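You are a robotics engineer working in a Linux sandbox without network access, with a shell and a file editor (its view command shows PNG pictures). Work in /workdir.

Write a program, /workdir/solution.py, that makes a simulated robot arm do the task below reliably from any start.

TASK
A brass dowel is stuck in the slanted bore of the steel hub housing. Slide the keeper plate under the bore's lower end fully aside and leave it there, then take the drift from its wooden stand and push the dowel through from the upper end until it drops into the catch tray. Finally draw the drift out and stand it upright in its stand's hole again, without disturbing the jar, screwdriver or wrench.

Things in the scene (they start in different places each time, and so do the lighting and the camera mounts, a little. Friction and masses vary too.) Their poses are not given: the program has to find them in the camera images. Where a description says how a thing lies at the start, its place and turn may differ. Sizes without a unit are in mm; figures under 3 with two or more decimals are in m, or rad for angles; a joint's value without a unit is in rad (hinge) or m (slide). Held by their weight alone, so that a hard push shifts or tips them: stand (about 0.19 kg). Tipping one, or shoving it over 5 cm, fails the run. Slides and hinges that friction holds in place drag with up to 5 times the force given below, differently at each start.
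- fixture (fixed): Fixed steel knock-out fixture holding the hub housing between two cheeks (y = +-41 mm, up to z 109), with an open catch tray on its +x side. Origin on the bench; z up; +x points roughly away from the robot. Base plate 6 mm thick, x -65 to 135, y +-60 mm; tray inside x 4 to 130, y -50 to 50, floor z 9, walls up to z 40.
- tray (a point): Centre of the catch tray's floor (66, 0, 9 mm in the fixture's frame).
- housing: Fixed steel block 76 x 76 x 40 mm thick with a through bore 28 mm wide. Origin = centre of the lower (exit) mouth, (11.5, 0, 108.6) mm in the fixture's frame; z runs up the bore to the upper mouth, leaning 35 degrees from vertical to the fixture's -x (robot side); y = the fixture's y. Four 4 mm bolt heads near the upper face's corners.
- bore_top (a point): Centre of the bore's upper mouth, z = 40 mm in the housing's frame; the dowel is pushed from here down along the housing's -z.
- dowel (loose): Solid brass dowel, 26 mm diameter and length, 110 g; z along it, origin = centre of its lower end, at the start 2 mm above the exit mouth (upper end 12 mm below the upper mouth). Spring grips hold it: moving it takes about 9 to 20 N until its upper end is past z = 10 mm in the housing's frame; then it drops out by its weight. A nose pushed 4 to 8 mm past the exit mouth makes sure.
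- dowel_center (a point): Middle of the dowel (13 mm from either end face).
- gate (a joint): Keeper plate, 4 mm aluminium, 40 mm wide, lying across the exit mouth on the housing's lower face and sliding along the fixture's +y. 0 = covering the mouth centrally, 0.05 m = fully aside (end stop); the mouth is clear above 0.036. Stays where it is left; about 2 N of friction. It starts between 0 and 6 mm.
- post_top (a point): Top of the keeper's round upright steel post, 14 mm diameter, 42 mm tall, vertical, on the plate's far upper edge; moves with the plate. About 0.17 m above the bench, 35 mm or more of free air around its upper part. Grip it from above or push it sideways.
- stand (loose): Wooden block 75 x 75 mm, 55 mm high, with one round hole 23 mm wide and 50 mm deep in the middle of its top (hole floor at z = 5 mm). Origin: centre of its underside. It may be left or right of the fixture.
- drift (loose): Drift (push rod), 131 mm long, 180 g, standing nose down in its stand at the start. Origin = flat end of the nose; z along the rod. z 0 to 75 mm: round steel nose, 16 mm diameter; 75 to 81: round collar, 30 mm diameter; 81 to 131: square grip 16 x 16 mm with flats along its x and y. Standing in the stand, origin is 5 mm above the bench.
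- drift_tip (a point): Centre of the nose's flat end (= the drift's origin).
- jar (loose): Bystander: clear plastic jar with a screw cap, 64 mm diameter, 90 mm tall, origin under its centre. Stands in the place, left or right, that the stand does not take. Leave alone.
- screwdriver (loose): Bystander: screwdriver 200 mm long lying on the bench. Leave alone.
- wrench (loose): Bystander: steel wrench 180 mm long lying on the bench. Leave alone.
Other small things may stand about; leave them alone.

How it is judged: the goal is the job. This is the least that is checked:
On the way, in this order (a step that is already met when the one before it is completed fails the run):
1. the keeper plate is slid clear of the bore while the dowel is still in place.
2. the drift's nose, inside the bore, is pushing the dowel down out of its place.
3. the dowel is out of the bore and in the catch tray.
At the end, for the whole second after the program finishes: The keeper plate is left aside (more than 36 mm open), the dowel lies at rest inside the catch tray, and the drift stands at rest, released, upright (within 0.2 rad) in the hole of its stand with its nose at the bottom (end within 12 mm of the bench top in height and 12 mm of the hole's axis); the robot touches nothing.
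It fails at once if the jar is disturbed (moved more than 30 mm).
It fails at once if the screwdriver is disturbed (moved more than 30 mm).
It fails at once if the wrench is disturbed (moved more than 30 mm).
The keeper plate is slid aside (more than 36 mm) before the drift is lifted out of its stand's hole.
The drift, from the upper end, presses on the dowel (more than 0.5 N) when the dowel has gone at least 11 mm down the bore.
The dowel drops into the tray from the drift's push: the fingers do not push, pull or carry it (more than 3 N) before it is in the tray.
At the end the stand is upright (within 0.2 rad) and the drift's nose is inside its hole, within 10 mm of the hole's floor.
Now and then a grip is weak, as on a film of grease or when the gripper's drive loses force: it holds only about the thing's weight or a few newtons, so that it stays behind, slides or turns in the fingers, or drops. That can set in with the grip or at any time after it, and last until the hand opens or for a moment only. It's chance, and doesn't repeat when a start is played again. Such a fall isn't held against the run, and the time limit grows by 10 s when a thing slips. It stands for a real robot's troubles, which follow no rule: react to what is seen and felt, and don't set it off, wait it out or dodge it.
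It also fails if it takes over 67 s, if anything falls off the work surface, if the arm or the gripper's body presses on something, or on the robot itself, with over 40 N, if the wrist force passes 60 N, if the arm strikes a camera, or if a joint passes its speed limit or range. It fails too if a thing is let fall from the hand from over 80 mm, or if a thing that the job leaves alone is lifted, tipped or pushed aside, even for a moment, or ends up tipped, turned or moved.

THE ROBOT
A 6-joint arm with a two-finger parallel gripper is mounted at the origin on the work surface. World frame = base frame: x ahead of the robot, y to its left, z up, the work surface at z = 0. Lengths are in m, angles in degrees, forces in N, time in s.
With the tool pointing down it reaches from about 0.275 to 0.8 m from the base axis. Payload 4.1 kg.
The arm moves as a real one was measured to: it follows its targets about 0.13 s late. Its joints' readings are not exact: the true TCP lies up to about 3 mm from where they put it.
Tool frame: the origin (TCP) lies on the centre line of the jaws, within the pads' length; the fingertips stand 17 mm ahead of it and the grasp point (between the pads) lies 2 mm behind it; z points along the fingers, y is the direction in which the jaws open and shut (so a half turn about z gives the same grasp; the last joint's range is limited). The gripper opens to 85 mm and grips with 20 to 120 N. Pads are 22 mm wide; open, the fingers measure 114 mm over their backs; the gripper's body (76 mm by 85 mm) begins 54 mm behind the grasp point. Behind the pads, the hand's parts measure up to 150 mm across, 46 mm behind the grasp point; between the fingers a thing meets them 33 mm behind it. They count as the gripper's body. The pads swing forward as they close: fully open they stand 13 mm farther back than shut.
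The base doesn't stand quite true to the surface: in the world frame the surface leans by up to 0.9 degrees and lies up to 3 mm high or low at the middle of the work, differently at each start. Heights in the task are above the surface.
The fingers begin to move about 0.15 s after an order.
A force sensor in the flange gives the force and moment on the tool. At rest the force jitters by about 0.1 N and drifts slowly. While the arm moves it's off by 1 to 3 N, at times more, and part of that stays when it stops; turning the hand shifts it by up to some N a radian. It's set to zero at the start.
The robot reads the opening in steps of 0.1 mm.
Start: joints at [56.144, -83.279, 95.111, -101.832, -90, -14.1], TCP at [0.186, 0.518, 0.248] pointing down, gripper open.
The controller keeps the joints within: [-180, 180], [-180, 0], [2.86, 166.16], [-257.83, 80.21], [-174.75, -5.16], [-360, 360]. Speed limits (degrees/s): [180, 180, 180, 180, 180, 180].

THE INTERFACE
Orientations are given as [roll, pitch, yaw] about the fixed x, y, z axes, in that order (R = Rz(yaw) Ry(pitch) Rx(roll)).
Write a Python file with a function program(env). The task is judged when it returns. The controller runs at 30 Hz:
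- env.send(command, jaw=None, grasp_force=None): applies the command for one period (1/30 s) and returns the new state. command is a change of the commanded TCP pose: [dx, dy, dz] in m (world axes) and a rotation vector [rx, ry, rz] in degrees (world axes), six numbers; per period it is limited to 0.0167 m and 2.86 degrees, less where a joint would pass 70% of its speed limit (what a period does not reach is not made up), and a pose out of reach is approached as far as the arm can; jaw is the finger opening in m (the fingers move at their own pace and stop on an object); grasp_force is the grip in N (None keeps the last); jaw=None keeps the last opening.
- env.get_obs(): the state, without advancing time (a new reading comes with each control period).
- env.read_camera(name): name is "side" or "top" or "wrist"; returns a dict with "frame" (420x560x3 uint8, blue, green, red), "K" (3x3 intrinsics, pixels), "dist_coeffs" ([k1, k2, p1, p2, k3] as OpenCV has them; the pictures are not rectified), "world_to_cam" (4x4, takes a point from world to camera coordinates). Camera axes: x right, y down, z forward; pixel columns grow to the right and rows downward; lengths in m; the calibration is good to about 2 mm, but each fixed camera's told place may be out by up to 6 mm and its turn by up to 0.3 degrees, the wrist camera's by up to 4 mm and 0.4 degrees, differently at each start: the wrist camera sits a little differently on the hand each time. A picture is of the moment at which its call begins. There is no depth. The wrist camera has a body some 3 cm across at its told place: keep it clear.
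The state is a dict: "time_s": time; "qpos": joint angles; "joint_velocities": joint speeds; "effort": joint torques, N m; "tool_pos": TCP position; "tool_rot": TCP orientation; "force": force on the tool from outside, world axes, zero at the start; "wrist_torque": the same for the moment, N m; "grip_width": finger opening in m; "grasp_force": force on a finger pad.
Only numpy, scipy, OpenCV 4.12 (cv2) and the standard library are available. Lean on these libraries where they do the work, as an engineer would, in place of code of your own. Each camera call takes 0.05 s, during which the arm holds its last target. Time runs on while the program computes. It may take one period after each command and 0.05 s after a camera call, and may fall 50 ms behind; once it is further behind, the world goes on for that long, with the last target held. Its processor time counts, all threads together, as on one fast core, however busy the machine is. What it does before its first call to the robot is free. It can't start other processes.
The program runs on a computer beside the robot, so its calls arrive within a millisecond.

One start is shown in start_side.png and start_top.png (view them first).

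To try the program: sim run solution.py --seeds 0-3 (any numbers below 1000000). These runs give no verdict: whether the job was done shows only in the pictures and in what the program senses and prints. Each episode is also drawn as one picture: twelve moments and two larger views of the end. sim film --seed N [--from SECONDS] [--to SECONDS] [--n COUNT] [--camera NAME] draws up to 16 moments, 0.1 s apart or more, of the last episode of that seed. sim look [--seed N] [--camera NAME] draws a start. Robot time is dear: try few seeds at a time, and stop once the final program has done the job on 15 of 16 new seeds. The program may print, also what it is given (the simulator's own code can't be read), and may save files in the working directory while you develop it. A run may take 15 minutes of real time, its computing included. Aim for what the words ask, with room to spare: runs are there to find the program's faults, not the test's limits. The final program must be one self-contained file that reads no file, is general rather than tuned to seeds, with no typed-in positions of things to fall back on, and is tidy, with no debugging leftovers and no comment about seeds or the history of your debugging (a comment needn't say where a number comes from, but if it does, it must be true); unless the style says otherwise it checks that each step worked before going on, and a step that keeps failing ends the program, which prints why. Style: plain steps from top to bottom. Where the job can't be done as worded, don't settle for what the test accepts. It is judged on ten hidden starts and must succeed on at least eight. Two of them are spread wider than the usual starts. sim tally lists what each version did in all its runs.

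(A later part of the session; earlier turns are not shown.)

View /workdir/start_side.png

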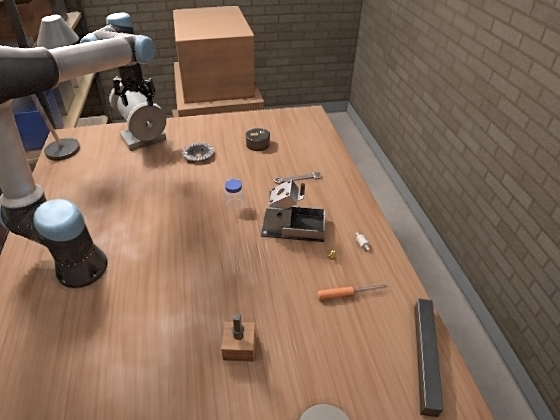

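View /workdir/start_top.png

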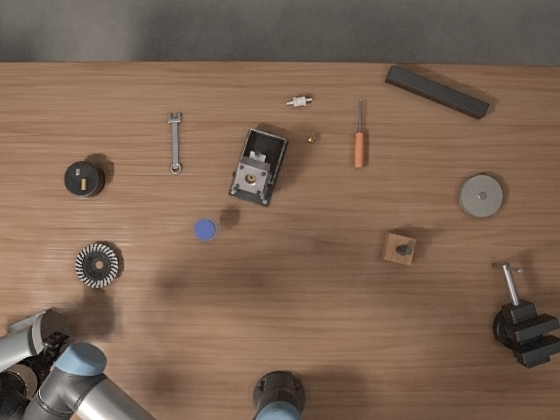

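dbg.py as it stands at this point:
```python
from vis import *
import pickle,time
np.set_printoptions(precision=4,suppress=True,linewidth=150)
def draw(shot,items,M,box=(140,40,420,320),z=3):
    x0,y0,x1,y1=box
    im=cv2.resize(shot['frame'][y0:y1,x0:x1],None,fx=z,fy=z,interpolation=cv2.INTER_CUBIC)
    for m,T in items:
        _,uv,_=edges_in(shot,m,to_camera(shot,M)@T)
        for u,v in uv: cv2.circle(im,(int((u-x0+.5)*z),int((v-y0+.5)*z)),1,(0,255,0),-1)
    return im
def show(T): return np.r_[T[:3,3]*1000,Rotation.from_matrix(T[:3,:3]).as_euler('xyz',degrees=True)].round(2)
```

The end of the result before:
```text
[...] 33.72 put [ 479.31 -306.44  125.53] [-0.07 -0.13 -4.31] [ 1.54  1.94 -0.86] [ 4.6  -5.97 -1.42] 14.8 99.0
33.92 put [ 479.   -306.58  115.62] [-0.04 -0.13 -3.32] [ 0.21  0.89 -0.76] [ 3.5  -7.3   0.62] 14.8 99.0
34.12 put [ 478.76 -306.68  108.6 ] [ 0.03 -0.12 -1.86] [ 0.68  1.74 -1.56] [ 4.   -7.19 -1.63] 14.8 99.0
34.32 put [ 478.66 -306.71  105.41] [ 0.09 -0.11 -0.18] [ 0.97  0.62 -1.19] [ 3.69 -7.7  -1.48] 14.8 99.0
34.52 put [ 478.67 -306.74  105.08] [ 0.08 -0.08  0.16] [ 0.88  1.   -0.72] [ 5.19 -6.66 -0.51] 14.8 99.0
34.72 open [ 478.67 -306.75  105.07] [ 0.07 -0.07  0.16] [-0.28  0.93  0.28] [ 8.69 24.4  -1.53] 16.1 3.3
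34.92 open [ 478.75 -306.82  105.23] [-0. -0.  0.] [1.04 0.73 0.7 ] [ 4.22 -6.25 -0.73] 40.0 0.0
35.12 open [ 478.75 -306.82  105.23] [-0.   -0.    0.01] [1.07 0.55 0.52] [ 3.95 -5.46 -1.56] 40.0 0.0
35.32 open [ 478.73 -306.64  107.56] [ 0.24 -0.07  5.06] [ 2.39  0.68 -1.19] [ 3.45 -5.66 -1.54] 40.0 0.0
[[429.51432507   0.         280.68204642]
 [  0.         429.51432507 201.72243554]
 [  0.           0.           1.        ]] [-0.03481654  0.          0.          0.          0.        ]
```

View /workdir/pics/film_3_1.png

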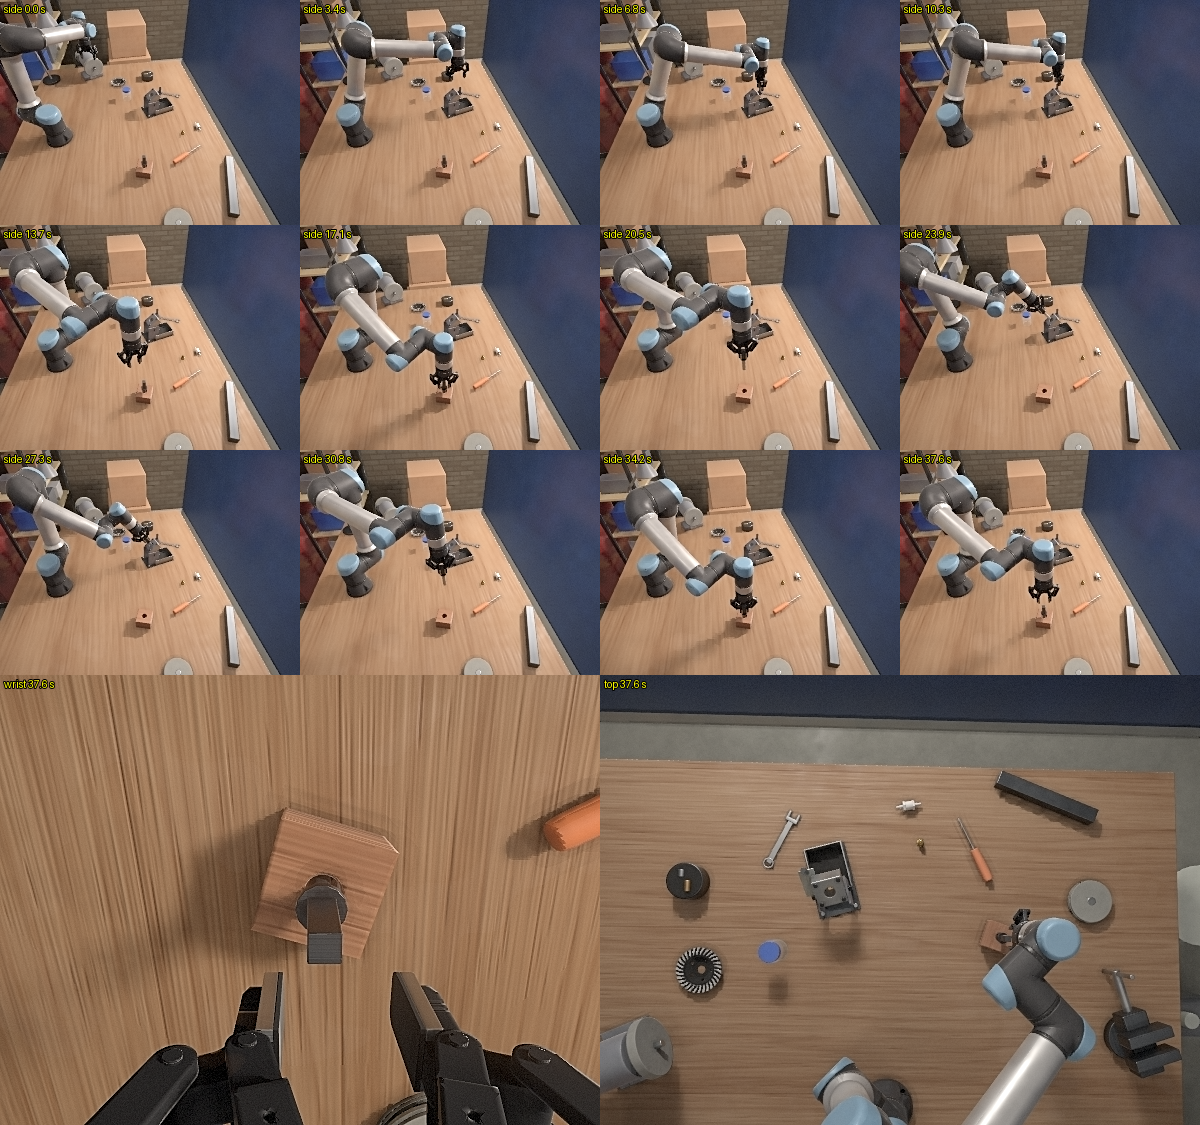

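```bash
cd /workdir; cat > t4.py <<'E'
from dbg import *
d=pickle.load(open('d/e2_598_160.pkl','rb')); S=d['shots']
z=lambda f,x,y,w,h,k: cv2.resize(f[y:y+h,x:x+w],None,fx=k,fy=k,interpolation=cv2.INTER_CUBIC)
a=np.hstack([z(d['side']['frame'],245,145,100,100,8),z(S[13]['frame'],245,145,100,100,8)])
b=np.hstack([z(S[i]['frame'],260,170,133,250,3) for i in (7,8,9,11)])
cv2.imwrite('m.png',np.vstack([a[:,:b.shape[1]],b]))
E
python3 t4.py
```

View /workdir/m.png

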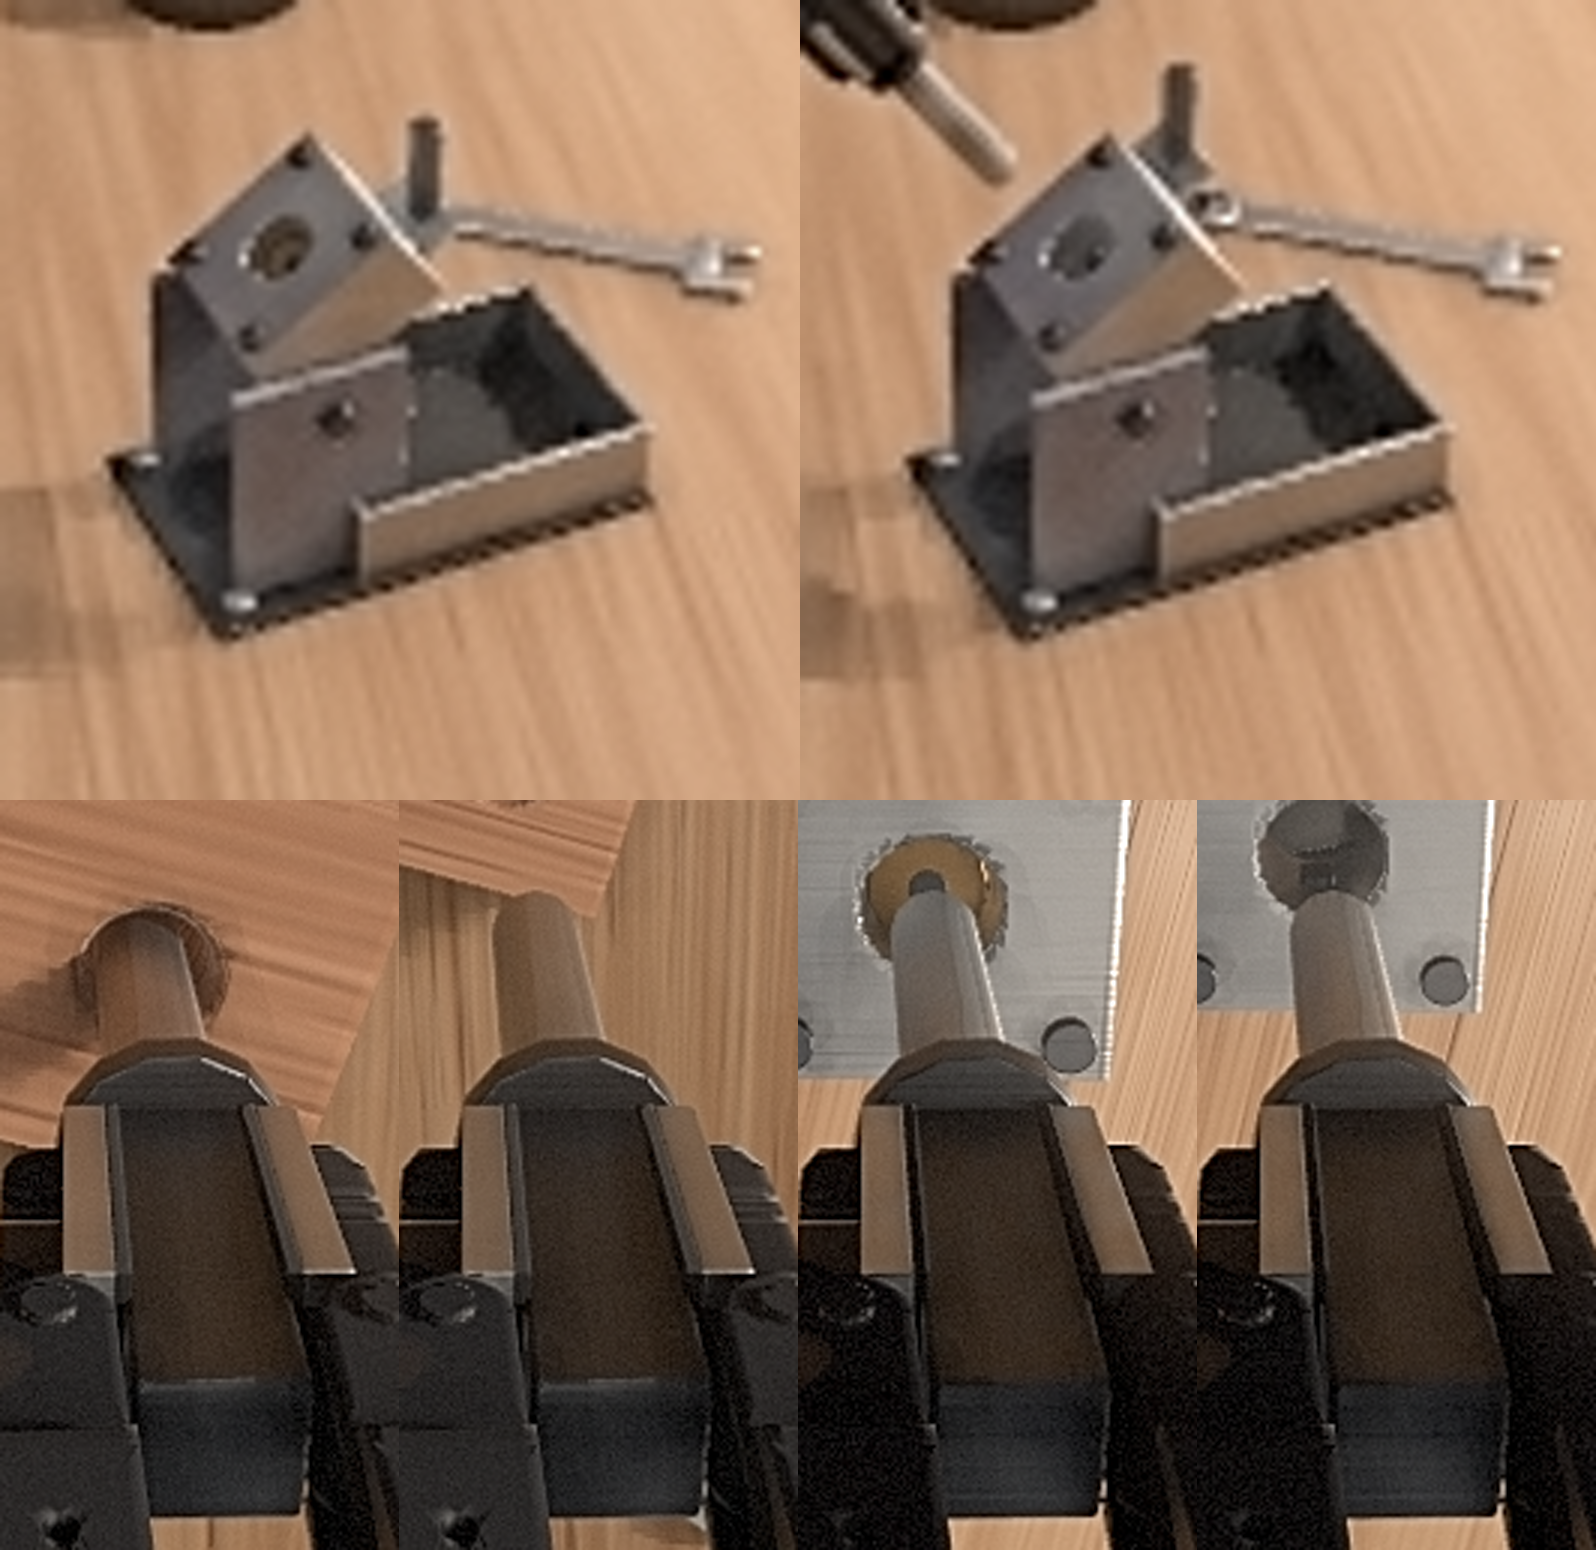

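```bash
cd /workdir; cat > solution.py <<'E'
"""Knock the brass dowel out of the hub housing with the drift.

The top camera gives the rough places of the fixture and the drift. Exact poses come
from fitting edge models of the things to wrist camera pictures. Poses are 4 x 4
matrices in m; the sizes of things are written in mm.
"""
import cv2
import numpy as np
from numpy.linalg import inv, norm
from scipy.optimize import least_squares
from scipy.spatial.transform import Rotation

MM = 0.001
RATE = 30
TRIES = 3


class Failed(Exception):
    """A step keeps failing, so the program ends."""


class Lost(Exception):
    """The drift has left the fingers."""


# ---------------------------------------------------------------- geometry

def pose(pos=(0, 0, 0), rotvec=(0, 0, 0)):
    T = np.eye(4)
    T[:3, :3] = Rotation.from_rotvec(rotvec).as_matrix()
    T[:3, 3] = pos
    return T


def shift(x=0, y=0, z=0):
    """Translation given in mm."""
    return pose(np.array([x, y, z]) * MM)


def turn(x=0, y=0, z=0):
    """Rotation given as a rotation vector in degrees."""
    return pose(rotvec=np.radians([x, y, z]))


def apply(T, points):
    return np.asarray(points, float) @ T[:3, :3].T + T[:3, 3]


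def offset(frame, T):
    """Origin of T in the given frame, in mm."""
    return (inv(frame) @ T)[:3, 3] / MM


def angle(a, b):
    return np.degrees(np.arccos(np.clip(a @ b, -1, 1)))


def down(yaw):
    """Tool pointing down, with the camera's side towards yaw."""
    return turn(z=yaw) @ turn(x=180)


IDENTITY = np.eye(4)
HOUSING = shift(11.5, 0, 108.6) @ turn(y=-35)  # in the fixture's frame
GRIP = shift(z=102) @ down(90)  # tool in the drift's frame: fingertips 4 mm above the collar
JAW_OPEN = 0.045
CARRY_HEIGHT = 190  # of the drift's tip, mm: clears the keeper's post


# ---------------------------------------------------------------- edge models

class Model:
    """A thing's edges, and the convex solids that can hide them."""

    def __init__(self):
        self.points, self.tangents, self.solids, self.rods = [], [], [], []

    def line(self, a, b, frame=IDENTITY, step=3):
        a, b = apply(frame, np.array([a, b]) * MM)
        n = int(norm(b - a) / (step * MM)) + 1
        self.points.append(np.linspace(a, b, n + 2)[1:-1])
        self.tangents.append(np.tile((b - a) / norm(b - a), (n, 1)))

    def rectangle(self, xs, ys, z, frame=IDENTITY, step=3):
        for x in xs:
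            self.line((x, ys[0], z), (x, ys[1], z), frame, step)
        for y in ys:
            self.line((xs[0], y, z), (xs[1], y, z), frame, step)

    def circle(self, centre, radius, n, frame=IDENTITY, arc=(0, 360)):
        a = np.radians(arc[0] + (np.arange(n) + 0.5) / n * (arc[1] - arc[0]))
        ring = centre + radius * np.c_[np.cos(a), np.sin(a), 0 * a]
        self.points.append(apply(frame, ring * MM))
        self.tangents.append(np.c_[-np.sin(a), np.cos(a), 0 * a] @ frame[:3, :3].T)

    def prism(self, half_width, zs, frame=IDENTITY, sides=4):
        """A solid, shrunk a little so that it does not hide its own near edges."""
        a = np.arange(sides) * 2 * np.pi / sides
        normals = np.r_[np.c_[np.cos(a), np.sin(a), 0 * a], [[0, 0, -1], [0, 0, 1]]]
        normals = normals @ frame[:3, :3].T
        distances = (np.r_[[half_width] * sides, -zs[0], zs[1]] - 0.3) * MM
        self.solids.append((normals, distances + normals @ frame[:3, 3]))

    def rod(self, radius, zs):
        """A cylinder on the z axis; its outline depends on the viewpoint."""
        self.rods.append((radius, zs))
        self.prism(radius, zs, sides=24)

    def visible(self, eye):
        """Edge points seen from eye, with their tangents."""
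        flanks = Model()
        for radius, zs in self.rods:
            spread = np.arccos(min(1, radius * MM / norm(eye[:2])))
            for a in np.arctan2(eye[1], eye[0]) + np.array([-spread, spread]):
                x, y = radius * np.cos(a), radius * np.sin(a)
                flanks.line((x, y, zs[0]), (x, y, zs[1]))
        points = np.vstack(self.points + flanks.points)
        tangents = np.vstack(self.tangents + flanks.tangents)
        seen = np.ones(len(points), bool)
        for normals, distances in self.solids:
            rate = (eye - points) @ normals.T + 1e-12
            t = (distances - points @ normals.T) / rate
            seen &= np.where(rate < 0, t, 0).max(1) >= np.where(rate > 0, t, 1).min(1)
        return points[seen], tangents[seen]


FIXTURE = Model()
FIXTURE.rectangle((-65, 135), (-60, 60), 6, step=6)
FIXTURE.rectangle((-38, 38), (-38, 38), 40, HOUSING)
FIXTURE.line((38, -38, 0), (38, 38, 0), HOUSING)
FIXTURE.circle((0, 0, 40), 14, 48, HOUSING)
for side in (-1, 1):
    FIXTURE.line((38, 38 * side, 0), (38, 38 * side, 40), HOUSING)
    FIXTURE.circle((29, 29 * side, 44), 5.5, 12, HOUSING)
    FIXTURE.circle((-29, 29 * side, 44), 5.5, 12, HOUSING)
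FIXTURE.prism(38, (0, 40), HOUSING)
FIXTURE.prism(44, (0, 109))
FIXTURE.prism(53, (0, 40), shift(x=80))

POST = Model()  # origin at its top
POST.circle((0, 0, 0), 7, 24)
POST.rod(7, (-36, 0))

STAND = Model()
STAND.rectangle((-37.5, 37.5), (-37.5, 37.5), 55)
STAND.circle((0, 0, 55), 11.5, 48)

DRIFT = Model()  # the part that shows above the stand or the bore
DRIFT.rectangle((-8, 8), (-8, 8), 131, step=1.2)
for corner in ((8, 8), (8, -8), (-8, 8), (-8, -8)):
    DRIFT.line((*corner, 81), (*corner, 131))
DRIFT.prism(8, (81, 131))
DRIFT.circle((0, 0, 81), 15, 48)
DRIFT.rod(15, (75, 81))

HELD = Model()  # the part that shows between and beyond the fingers; the camera is towards +y
HELD.circle((0, 0, 0), 8, 16, arc=(10, 170))
HELD.rod(8, (0, 60))
HELD.circle((0, 0, 75), 15, 24, arc=(25, 155))
HELD.circle((0, 0, 81), 15, 16, arc=(35, 145))
HELD.line((-6, 8, 131), (6, 8, 131), step=1)
HELD.line((-6, -8, 131), (6, -8, 131), step=1)


# ---------------------------------------------------------------- fitting models to pictures

def pixels(shot, points):
    """Pixel places of points given in the camera's frame."""
    xy = points[..., :2] / points[..., 2:]
    r2 = (xy ** 2).sum(-1, keepdims=True)
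    k, K = shot["dist_coeffs"], shot["K"]
    return xy * (1 + k[0] * r2 + k[1] * r2 ** 2) * [K[0, 0], K[1, 1]] + K[:2, 2]


def sample(image, uv):
    return cv2.remap(image, uv.astype(np.float32), None, cv2.INTER_LINEAR)


def contrast(shot, uv, normals):
    """Strength of the picture's edges at uv, across the given normals."""
    across = (sample(shot["gradient"], uv).reshape(*uv.shape, 2) * normals[..., None, :]).sum(-1)
    return np.hypot(across[..., 0], across[..., 1])


def outline(shot, model, in_camera):
    """A model's visible edge points, their pixels, and their normals in the picture."""
    points, tangents = model.visible(inv(in_camera)[:3, 3])
    uv = pixels(shot, apply(in_camera, points))
    along = pixels(shot, apply(in_camera, points + tangents * MM)) - uv
    return points, uv, along[:, ::-1] * [1, -1] / (norm(along, axis=1, keepdims=True) + 1e-9)


def grid(reach, step, heights=(0,)):
    steps = np.arange(-reach, reach + step / 2, step)
    return np.array([(x, y, z) for x in steps for y in steps for z in heights])


def search(shot, model, guesses, shifts):
    """Of all guesses moved by all shifts (mm, in their own frames), the one that lies best on edges."""
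    best_score, best = -1, None
    for guess in guesses:
        in_camera = shot["world_to_cam"] @ guess
        points, _, normals = outline(shot, model, in_camera)
        uv = pixels(shot, apply(in_camera, points + shifts[:, None] * MM))
        scores = np.tanh(contrast(shot, uv, normals) / 0.4).mean(1)
        if scores.max() > best_score:
            best_score, best = scores.max(), guess @ shift(*shifts[scores.argmax()])
    return best


def fit(shots, model, guess, sigma, mount_sigma=(0,) * 6, reaches=(6, 4, 2.5, 2)):
    """Refine a pose until the model's edges lie on those of the pictures.

    sigma and mount_sigma say how far the thing and the camera may be from where they are
    thought to be (x, y, z in mm, then turns in degrees); reaches, how many pixels away edges
    are sought in each round. Returns the pose, the share of edge points that match, and the
    correction of the camera's mount.
    """
    scale = np.r_[sigma, mount_sigma]
    free = np.flatnonzero(scale)

    def unpack(x):
        v = np.zeros(12)
        v[free] = x * scale[free]
        return guess @ pose(v[:3] * MM, np.radians(v[3:6])), pose(v[6:9] * MM, np.radians(v[9:]))

    def misses(x):
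        T, mount = unpack(x)
        return np.concatenate([
            ((pixels(shot, apply(mount @ shot["world_to_cam"] @ T, points)) - uv) * normals).sum(1)
            for shot, points, uv, normals in matches])

    x = np.zeros(len(free))
    for reach in reaches:
        T, mount = unpack(x)
        steps = np.arange(-reach, reach + 0.1, 0.25)
        matches, total = [], 0
        for shot in shots:
            points, uv, normals = outline(shot, model, mount @ shot["world_to_cam"] @ T)
            strength = contrast(shot, uv[:, None] + steps[:, None] * normals[:, None], normals[:, None])
            peak = (strength * np.exp(-0.3 * (steps / reach) ** 2)).argmax(1)
            ok = (peak > 0) & (peak < len(steps) - 1) & (strength.max(1) > 0.15)
            matches.append((shot, points[ok], (uv + steps[peak, None] * normals)[ok], normals[ok]))
            total += ((uv > 0) & (uv < shot["frame"].shape[1::-1])).all(1).sum()
        # arcsinh tames false matches; the errors of neighbouring points are alike, so each counts little
        x = least_squares(lambda x: np.r_[0.3 * np.arcsinh(misses(x) / 0.7), x], x, max_nfev=8).x
    T, mount = unpack(x)
    return T, np.sum(abs(misses(x)) < 1) / max(total, 1), mount


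# ---------------------------------------------------------------- the top camera

CELL = 0.002
PLAN = np.dstack(np.meshgrid(np.arange(0.15, 0.9, CELL), np.arange(-0.7, 0.7, CELL), indexing="ij"))
IN_REACH = (norm(PLAN, axis=2) > 0.275) & (norm(PLAN, axis=2) < 0.8) & (PLAN[..., 0] > 0.24)


def plan_view(shot, height):
    """The picture as a map of the plane at the given height (mm)."""
    points = np.dstack([PLAN, np.full(IN_REACH.shape, height * MM)])
    return sample(shot["frame"].astype(np.float32), pixels(shot, apply(shot["world_to_cam"], points)))


def peak_of(scores):
    index = np.unravel_index(np.where(IN_REACH, scores, -np.inf).argmax(), scores.shape)
    return scores[index], PLAN[index]


def spot_fixture(top):
    """Rough pose of the fixture: a grey 200 x 120 mm rectangle with wood around it."""
    blue, _, red = cv2.split(plan_view(top, 20))
    warmth = (red - blue) / (red + blue + 10)
    grey = np.clip((0.75 - warmth / np.median(warmth[IN_REACH])) / 0.35, 0, 1) * (warmth > -0.12)
    x, y = np.mgrid[-80:81, -80:81] * CELL / MM
    found = []
    for yaw in range(-60, 61, 3):
        c, s = np.cos(np.radians(yaw)), np.sin(np.radians(yaw))
        margin = np.maximum(abs(x * c + y * s - 35) - 100, abs(y * c - x * s) - 60)
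        inside, around = margin < 0, (margin > 0) & (margin < 16)
        kernel = inside / inside.sum() - around / around.sum()
        found.append((*peak_of(cv2.filter2D(grey, -1, kernel)), yaw))
    score, place, yaw = max(found, key=lambda f: f[0])
    if score < 0.3:
        raise Failed("the top camera does not show the fixture")
    return pose((*place, 0)) @ turn(z=yaw)


def spot_drift(top):
    """Likely places of the standing drift, best first: dark spots with wood all round."""
    blue, _, red = cv2.split(plan_view(top, 85))

    def low_on_ring(image):
        image = cv2.blur(image, (3, 3))
        ring = [np.roll(image, (round(14 * np.cos(a)), round(14 * np.sin(a))), (0, 1))
                for a in np.radians(np.arange(0, 360, 30))]
        return np.sort(ring, 0)[2]

    darkness = 1 - cv2.GaussianBlur(red, (0, 0), 3) / (low_on_ring(red) + 1)
    scores = darkness * np.clip(low_on_ring(red - blue) / np.median(red - blue) / 0.6, 0, 1)
    scores[abs(PLAN[..., 1]) > 0.55] = 0
    places = []
    for _ in range(TRIES):
        places.append(peak_of(scores)[1])
        scores[norm(PLAN - places[-1], axis=2) < 0.05] = 0
    return places


# ---------------------------------------------------------------- the robot

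class Robot:
    """Smooth, force-guarded moves and wrist camera pictures."""

    def __init__(self, env):
        self.env = env
        self.obs = env.get_obs()
        self.target = self.tool()
        self.mount = IDENTITY  # correction of the wrist camera's told place
        self.camera = inv(env.read_camera("wrist")["world_to_cam"] @ self.target)  # in the tool's frame
        self.held = None  # the drift's pose in the tool's frame while it is gripped

    def tool(self):
        rotation = Rotation.from_euler("xyz", self.obs["tool_rot"], degrees=True)
        return pose(self.obs["tool_pos"], rotation.as_rotvec())

    def way_to(self, goal):
        rotation = Rotation.from_matrix(goal[:3, :3] @ self.target[:3, :3].T)
        return np.r_[goal[:3, 3] - self.target[:3, 3], rotation.as_rotvec(degrees=True)]

    def step(self, change=np.zeros(6), **fingers):
        self.obs = self.env.send(change, **fingers)
        self.target[:3, 3] += change[:3]
        self.target[:3, :3] = turn(*change[3:])[:3, :3] @ self.target[:3, :3]
        if self.held is not None and self.obs["grip_width"] < 8 * MM:
            self.held = None
            raise Lost

    def wait(self, seconds):
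        """Hold still; returns the mean force meanwhile."""
        forces = []
        for _ in range(round(seconds * RATE)):
            self.step()
            forces.append(self.obs["force"])
        return np.mean(forces, 0)

    def move(self, goal, speed=0.42, max_force=None, settle=True):
        """Go straight to goal. Returns False if the force changed by more than max_force on the way."""
        way = self.way_to(goal)
        seconds = max(np.pi / 2 * np.hypot(norm(way[:3]) / speed, norm(way[3:]) / 85), 0.4)
        shares = np.diff(-np.cos(np.linspace(0, np.pi, int(seconds * RATE) + 2))) / 2
        rest_force = self.obs["force"]
        for share in np.r_[shares, np.zeros(8 * settle)]:
            self.step(way * share)
            if max_force and norm(self.obs["force"] - rest_force) > max_force:
                self.step(self.way_to(self.tool()))
                self.wait(0.2)
                return False
        if settle and not max_force and norm(offset(goal, self.tool())) > 3:
            self.wait(0.2)  # the controller cut a step short: make up the rest
            self.target = self.tool()
            if norm(offset(goal, self.target)) < norm(way[:3]) / MM / 2:
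                self.move(goal, speed)
        return True

    def rise_to(self, height, speed=0.3):
        """Bring the TCP straight up to at least the given height (mm)."""
        gap = height - self.target[2, 3] / MM
        if gap > 0:
            self.move(shift(z=gap) @ self.target, speed, settle=False)

    def fingers(self, opening, force=None):
        """Move the fingers and return the opening (mm) at which they stop."""
        self.step(jaw=opening, grasp_force=force)
        self.wait(0.3)
        for _ in range(10):
            before = self.obs["grip_width"]
            self.wait(0.1)
            if abs(self.obs["grip_width"] - before) < 0.2 * MM:
                break
        return self.obs["grip_width"] / MM

    def look(self):
        self.obs = self.env.get_obs()
        shot = dict(self.env.read_camera("wrist"), tool=self.tool())
        shot["world_to_cam"] = self.mount @ shot["world_to_cam"]
        image = np.sqrt(cv2.GaussianBlur(shot["frame"].astype(np.float32), (0, 0), 0.9))
        shot["gradient"] = np.dstack([cv2.Sobel(image[..., channel], -1, *order) / 8
                                      for channel in (0, 2) for order in ((1, 0), (0, 1))])
        return shot

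    def look_at(self, thing, attitude, distance=250):
        """Aim the camera at the origin of thing, with the tool turned like attitude."""
        aim = (self.camera @ shift(z=distance))[:3, 3]
        goal = attitude.copy()
        goal[:3, 3] = thing[:3, 3] - goal[:3, :3] @ aim
        self.move(goal)
        return self.look()


# ---------------------------------------------------------------- the steps

def locate_fixture(robot, fixture):
    """Fit the fixture, the keeper's post and the camera's mount to views a quarter turn apart."""
    for _ in range(TRIES):
        first = robot.look_at(fixture @ shift(15, 0, 140), fixture @ down(90))
        fixture = search(first, FIXTURE, [fixture @ turn(z=a) for a in range(-6, 7, 2)], grid(21, 1.5))
        second = robot.look_at(fixture @ shift(30, 0, 140), fixture @ down(180))
        shots = [first, second]
        fixture, match, mount = fit(shots, FIXTURE, fixture, (10, 10, 4, 0.5, 0.5, 3),
                                    (2.5, 2.5, 2.5, 0.25, 0.25, 0.25), (12, 8, 5, 3, 2))
        if match > 0.5:
            robot.mount = mount
            for shot in shots:
                shot["world_to_cam"] = mount @ shot["world_to_cam"]
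            post = search(second, POST, [fixture @ shift(55, 3, 175)], grid(5, 1))
            return fixture, fit(shots, POST, post, (2, 3, 2, 0, 0, 0))[0]
    raise Failed("the wrist camera does not show the fixture clearly")


def slide_keeper(robot, fixture, post):
    """Grip the post and slide it until the end stop is felt; check with the camera."""
    aside = fixture[:3, 1]
    for _ in range(TRIES):
        grip = post @ shift(z=-3) @ down(180)
        robot.step(jaw=JAW_OPEN)
        robot.move(grip @ shift(z=-30), settle=False)
        if robot.move(grip, 0.08, max_force=12) and robot.fingers(0, 40) > 8:
            robot.move(grip @ shift(y=max(44 - offset(fixture, post)[1], 0)), 0.06, max_force=30, settle=False)
            drag = None
            for count in range(45):
                robot.step(np.r_[aside * 0.3 * MM, 0, 0, 0])
                resistance = -robot.obs["force"] @ aside
                drag = resistance if count == 5 else drag
                if drag is not None and resistance > drag + 6:
                    break
        robot.fingers(JAW_OPEN)
        slid = offset(grip, robot.tool())[1]
        robot.move(robot.target @ shift(z=-30), settle=False)
        shot = robot.look_at(post @ shift(-10, slid, -15), fixture @ down(180), 225)
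        along = np.array([(0, y, 0) for y in np.arange(-3, 55) - offset(fixture, post)[1]])
        post, match, _ = fit([shot], POST, search(shot, POST, [post], along), (1, 3, 1, 0, 0, 0))
        if match > 0.4 and offset(fixture, post)[1] > 46:
            return
    raise Failed("the keeper plate does not slide aside")


def locate_drift(robot, seat, reach=21):
    """Pose of the drift that stands near seat, from two views; None if it is not there.

    Of the square grip's four like turns, the one nearest to that of seat is given.
    """
    first = robot.look_at(seat @ shift(-60, 0, 125), seat @ down(90))
    drift = search(first, DRIFT, [seat @ turn(z=a) for a in np.arange(-45, 45, 7.5)], grid(reach, 1.5))
    drift = fit([first], DRIFT, drift, (5, 5, 3, 0, 0, 8))[0]
    robot.move(drift @ GRIP @ shift(z=-85))
    second = robot.look()
    drift, match, _ = fit([first, second], DRIFT, drift, (5, 5, 5, 0, 0, 8), reaches=(9, 6, 4, 2))
    return drift if match > 0.5 else None


def check_hold(robot):
    """Measure how the drift sits in the fingers. Returns the picture and how far its tip has slipped (mm)."""
    shot = robot.look()
    before = shot["tool"] @ robot.held
    drift, match, _ = fit([shot], HELD, before, (2, 1, 1, 1, 0, 0))
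    robot.held = inv(shot["tool"]) @ drift
    return shot, norm(offset(before, drift))


def take_drift(robot, drift):
    """Grip the drift and draw it up a little. Returns whether it came along firmly."""
    robot.move(drift @ GRIP @ shift(z=-55), settle=False)
    if robot.move(drift @ GRIP, 0.1, max_force=12) and 12 < robot.fingers(0, 100) < 24:
        robot.held = inv(GRIP)
        robot.move(drift @ shift(z=25) @ GRIP, 0.1)
        if check_hold(robot)[1] < 6:
            return True
    return False


def carry(robot, drift, speed=0.42, **options):
    """Move so that the held drift comes to the given pose."""
    return robot.move(drift @ inv(robot.held), speed, **options)


def push_dowel(robot, fixture):
    """Line the nose up with the bore by sight, push it through, and draw it out again."""
    for _ in range(TRIES):
        carry(robot, fixture @ HOUSING @ shift(z=85), settle=False)
        carry(robot, fixture @ HOUSING @ shift(z=55), 0.12)
        shot, _ = check_hold(robot)
        seen, match, _ = fit([shot], FIXTURE, fixture, (2, 2, 2, 0, 0, 0), reaches=(8, 5, 3, 2))
        bore = (seen if match > 0.4 else fixture) @ HOUSING
        carry(robot, bore @ shift(z=45), 0.1)
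        through = carry(robot, bore @ shift(z=-9), 0.035, max_force=35)
        carry(robot, bore @ shift(z=85), 0.12)
        shot, _ = check_hold(robot)
        if through and brass_share(shot, bore, grid(9, 1, (40,))) < 0.15:
            return
    raise Failed("the dowel does not come out of the bore")


def brass_share(shot, frame, points):
    """Share of the points (mm, in frame) at which the picture is brass yellow."""
    hsv = cv2.cvtColor(cv2.blur(shot["frame"], (3, 3)), cv2.COLOR_BGR2HSV)
    brass = cv2.inRange(hsv, (15, 110, 25), (35, 255, 255))
    uv = pixels(shot, apply(shot["world_to_cam"] @ frame, points * MM))
    return sample(brass, uv[None]).mean() / 255


def stand_drift(robot, seat):
    """Lower the drift into the stand's hole and let go. Returns the seat as last seen."""
    carry(robot, seat @ shift(z=CARRY_HEIGHT), settle=False)
    for _ in range(TRIES):
        carry(robot, seat @ shift(z=80), 0.25)
        shot, _ = check_hold(robot)
        stand = search(shot, STAND, [seat @ shift(z=-5) @ turn(z=a) for a in range(0, 90, 3)], grid(6, 1))
        stand, match, _ = fit([shot], STAND, stand, (3, 3, 0, 0, 0, 3))
        if match > 0.4:
            seat = seat @ shift(*offset(seat, stand)[:2])
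        carry(robot, seat @ shift(z=56), 0.1)
        if carry(robot, seat @ shift(z=42), 0.025, max_force=6, settle=False):
            carry(robot, seat @ shift(z=6), 0.08, max_force=10, settle=False)
            carry(robot, seat, 0.02, max_force=5)
            robot.held = None
            robot.fingers(JAW_OPEN)
            robot.move(robot.target @ shift(z=-85), 0.25)
            return seat
    raise Failed("the drift does not go into the stand's hole")


def check_tray(robot, fixture):
    """Look under the housing from the far side for the dowel."""
    robot.rise_to(250)
    shot = robot.look_at(fixture @ shift(35, 0, 20), fixture @ down(0), 370)
    if brass_share(shot, fixture @ shift(60, 0, 22), grid(46, 2)) < 0.015:
        raise Failed("the dowel is not to be seen in the tray")


def do_job(env):
    top = env.read_camera("top")
    robot = Robot(env)
    robot.move(shift(z=30) @ robot.target, settle=False)

    fixture, post = locate_fixture(robot, spot_fixture(top))
    slide_keeper(robot, fixture, post)

    for place in spot_drift(top):
        seat = fixture @ shift(*offset(fixture, pose((*place, 0)))[:2], 5)
        seat = locate_drift(robot, seat)
        if seat is not None:
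            break
    else:
        raise Failed("the drift is not to be found")

    if not take_drift(robot, seat):
        raise Failed("slip")
    carry(robot, seat @ shift(z=CARRY_HEIGHT), 0.3, settle=False)
    push_dowel(robot, fixture)
    stand_drift(robot, seat)
    check_tray(robot, fixture)


def program(env):
    try:
        do_job(env)
        print("Done: keeper aside, dowel in the tray, drift in its stand.")
    except Failed as reason:
        print("Stopped:", reason)
E
cat > dev.py <<'E'
import pickle, traceback, os
exec(open('solution.py').read())
_program=program
def show(T): return np.r_[T[:3,3]*1000,Rotation.from_matrix(T[:3,:3]).as_euler('xyz',degrees=True)].round(1)
class Rec:
    def __init__(s,env): s.env=env; s.log=[]; s.shots=[]; s.tag=''; s.fits=[]; s.hook=None
    def send(s,c,**k):
        if s.hook: k=s.hook(k)
        o=s.env.send(c,**k); s.log.append(dict(o,tag=s.tag,goal=np.eye(4))); return o
    def get_obs(s): return s.env.get_obs()
    def read_camera(s,n):
        o=s.env.get_obs(); c=s.env.read_camera(n); s.shots.append(dict(c,obs=o,tag=s.tag)); return c
def program(env,setup=None):
    np.set_printoptions(precision=2,suppress=True,linewidth=160)
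    r=Rec(env); G=globals(); names={id(v):k for k,v in G.items() if isinstance(v,Model)}
    def wrap(n):
        f=G[n]
        def g(*a,**k):
            old=r.tag; r.tag=n; print('%.1f %s'%(env.get_obs()['time_s'],n))
            try: return f(*a,**k)
            finally: r.tag=old
        G[n]=g
    for n in ['locate_fixture','slide_keeper','locate_drift','take_drift','push_dowel','stand_drift','check_tray','find_fallen_drift','pick_up_drift','recover_drift','check_stand']:
        if n in G: wrap(n)
    f=G['fit']
    def fit2(shots,model,guess,*a,**k):
        T,q,M=f(shots,model,guess,*a,**k); n=names[id(model)]
        print('     fit',n,show(inv(shots[0]['tool'])@T if n=='HELD' else T),'d',show(inv(guess)@T)[:4],'q %.2f'%q,show(M) if not np.allclose(M,np.eye(4)) else '')
        r.fits.append((len(r.shots)-1,n,M@shots[-1]['world_to_cam']@T)); return T,q,M
    G['fit']=fit2
    b=G['brass_share']
    def b2(*a):
        v=b(*a); print('     brass %.3f'%v); return v
    G['brass_share']=b2
    if setup: setup(r,G)
    try: _program(r)
    except Exception: print(traceback.format_exc())
    name='d/r_%d.pkl'%len(os.listdir('d')); print(name)
    pickle.dump(dict(shots=r.shots,log=r.log,fits=r.fits),open(name,'wb'))
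E
cat > mont.py <<'E'
import pickle,sys,cv2,numpy as np, solution as S
d=pickle.load(open(sys.argv[1],'rb')); I=[]
for i,s in enumerate(d['shots']):
    f=s['frame'].copy(); cv2.putText(f,'%d '%i+s['tag']+' %.1f'%s.get('obs',{}).get('time_s',0),(5,20),0,.7,(0,255,0),2)
    for n,T in {n:T for j,n,T in d['fits'] if j==i}.items():
        for u,v in S.outline(s,getattr(S,n),T)[1]:
            if 0<=u<559 and 0<=v<419: f[int(v+.5),int(u+.5)]=(0,255,0)
    I.append(f)
I=I[int(sys.argv[2]):int(sys.argv[3])] if len(sys.argv)>2 else I[2:]
while len(I)%3: I.append(I[0]*0)
cv2.imwrite('m.png',np.vstack([np.hstack(I[k:k+3]) for k in range(0,len(I),3)]))
E
sim run dev.py --seeds 2-4
```

```text
seed 2: ran (38.13 s, 0.86 s of it while the program computed)
  peaks (forces smoothed over 0.04 s; joint_speed as a share of its limit): {'wrist_N': 19.92, 'joint_speed': 0.48}
  printed:
    0.9 locate_fixture
         fit FIXTURE [585.1 -45.4  -1.5   0.3   0.2 -13.7] d [-0.9  3.5 -1.5  0.3] q 0.84 [ 0.3  1.8  1.2 -0.2  0.1  0.1]
         fit POST [638.6 -58.9 173.5   0.3   0.2 -13.7] d [-0.4 -0.5  0.1 -0. ] q 0.78 
    6.2 slide_keeper
         fit POST [650.5 -11.  173.9   0.3   0.2 -13.7] d [ 0.3  0.9  0.1 -0. ] q 0.86 
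    12.0 locate_drift
         fit DRIFT [479.5 367.4   4.9   0.3   0.3 -29.8] d [ 0.5 -0.7 -1.5  0. ] q 0.86 
         fit DRIFT [479.3 367.4   5.1   0.3   0.3 -27.2] d [-0.1 -0.1  0.2  0. ] q 0.73 
    15.6 take_drift
         fit HELD [ -0.7   0.  102.9 179.3  -0.   90. ] d [ 0.  -0.7 -0.9 -0.7] q 0.66 
    19.3 push_dowel
         fit HELD [ -0.6  -0.1 103.9 179.7   0.   90. ] d [-0.1  0.1 -1.   0.4] q 0.69 
         fit FIXTURE [584.  -44.3  -0.7   0.3   0.2 -13.7] d [-1.3  0.8  0.7 -0. ] q 0.69 
         fit HELD [ -0.5  -0.1 104.5 179.9   0.   90. ] d [-0.   0.1 -0.6  0.3] q 0.77 
         brass 0.001
    26.6 stand_drift
         fit HELD [  -0.2    0.   104.6 -179.9   -0.    90. ] d [ 0.1  0.3 -0.1  0.2] q 0.73 
         fit STAND [479.4 367.3   0.1   0.3   0.2 -17.5] d [ 0.2 -0.1  0.   0. ] q 0.64 
    33.8 check_tray
         brass 0.044
    Done: keeper aside, dowel in the tray, drift in its stand.
    d/r_4.pkl
seed 3: ran (36.84 s, 0.88 s of it while the program computed)
  peaks (forces smoothed over 0.04 s; joint_speed as a share of its limit): {'wrist_N': 18.46, 'joint_speed': 0.49}
  printed:
    0.9 locate_fixture
         fit FIXTURE [567.3 -79.1  -1.6  -0.1  -0.5   3.2] d [ 1.9 -0.5 -1.6 -0.1] q 0.86 [-0.2 -1.4  0.2 -0.2  0.  -0. ]
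         fit POST [620.2 -71.3 174.4  -0.1  -0.5   3.2] d [-0.4  0.5  0.6  0. ] q 0.76 
    6.2 slide_keeper
         fit POST [617.8 -26.  174.4  -0.1  -0.5   3.2] d [0.1 0.9 0.  0. ] q 0.66 
    12.0 locate_drift
         fit DRIFT [510.6 208.3   1.4   0.1  -0.4 -27.5] d [ 1.  -0.7 -1.2  0. ] q 0.86 
         fit DRIFT [510.3 208.6   2.2   0.1  -0.4 -26.6] d [-0.4  0.1  0.7  0. ] q 0.77 
    15.3 take_drift
         fit HELD [  -1.3    0.4  102.1 -179.9   -0.    90. ] d [ 0.4 -1.3 -0.1  0.1] q 0.74 
    19.1 push_dowel
         fit HELD [  -1.     0.5  102.6 -179.6    0.    90. ] d [ 0.1  0.3 -0.4  0.3] q 0.67 
         fit FIXTURE [565.9 -78.6  -2.7  -0.1  -0.5   3.2] d [-1.4  0.5 -1.1  0. ] q 0.70 
         fit HELD [  -1.     0.3  103.  -179.5    0.    90. ] d [-0.2 -0.  -0.4  0.2] q 0.69 
         brass 0.000
    26.2 stand_drift
         fit HELD [  -1.     0.5  103.1 -179.5    0.    90. ] d [ 0.2  0.  -0.1 -0. ] q 0.73 
         fit STAND [510.8 208.9  -2.8  -0.1  -0.4   5.8] d [-0.5  0.2 -0.   0. ] q 0.59 
    33.1 check_tray
         brass 0.040
    Done: keeper aside, dowel in the tray, drift in its stand.
    d/r_3.pkl
seed 4: ran (37.78 s, 0.88 s of it while the program computed)
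  peaks (forces smoothed over 0.04 s; joint_speed as a share of its limit): {'wrist_N': 17.33, 'joint_speed': 0.51}
  printed:
    0.9 locate_fixture
         fit FIXTURE [548.9 105.4  -1.1  -0.5   0.5 -13.7] d [-0.5 -1.9 -1.1 -0.5] q 0.87 [-0.  -1.5 -0.1 -0.2 -0.  -0. ]
         fit POST [604.3  95.2 174.4  -0.5   0.5 -13.7] d [-1.4 -0.3  1.   0. ] q 0.80 
    5.7 slide_keeper
         fit POST [615.9 141.9 174.   -0.5   0.5 -13.7] d [0.3 0.8 0.1 0. ] q 0.80 
    11.3 locate_drift
         fit DRIFT [ 540.8 -270.7    5.3   -0.3    0.6    3.7] d [ 0.1 -0.3 -1.   0. ] q 0.89 
         fit DRIFT [ 541.1 -271.5    3.8   -0.3    0.6    3.8] d [ 0.3 -0.8 -1.4 -0. ] q 0.83 
    14.9 take_drift
         fit HELD [ -1.    0.5 102.6 179.8   0.   90. ] d [ 0.5 -1.  -0.6 -0.2] q 0.74 
    18.7 push_dowel
         fit HELD [  -1.2    0.2  103.5 -179.9    0.    90. ] d [-0.3 -0.1 -0.8  0.3] q 0.69 
         fit FIXTURE [550.1 105.2  -0.9  -0.5   0.5 -13.7] d [1.3 0.1 0.1 0. ] q 0.75 
         fit HELD [  -1.2    0.4  104.  -179.8    0.    90. ] d [ 0.2 -0.1 -0.5  0.1] q 0.69 
         brass 0.000
    26.1 stand_drift
         fit HELD [  -1.2    0.3  104.5 -179.6    0.    90. ] d [-0.1  0.  -0.6  0.2] q 0.80 
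         fit STAND [ 541.3 -271.7   -1.2    0.5    0.5   78.3] d [-0.1  0.8 -0.   0. ] q 0.66 
    33.3 check_tray
         brass 0.037
    Done: keeper aside, dowel in the tray, drift in its stand.
    d/r_5.pkl
seed 2 drawn, picture: /workdir/pics/film_6_2.png
seed 3 drawn, picture: /workdir/pics/film_6_3.png
seed 4 drawn, picture: /workdir/pics/film_6_4.png
3 run
```

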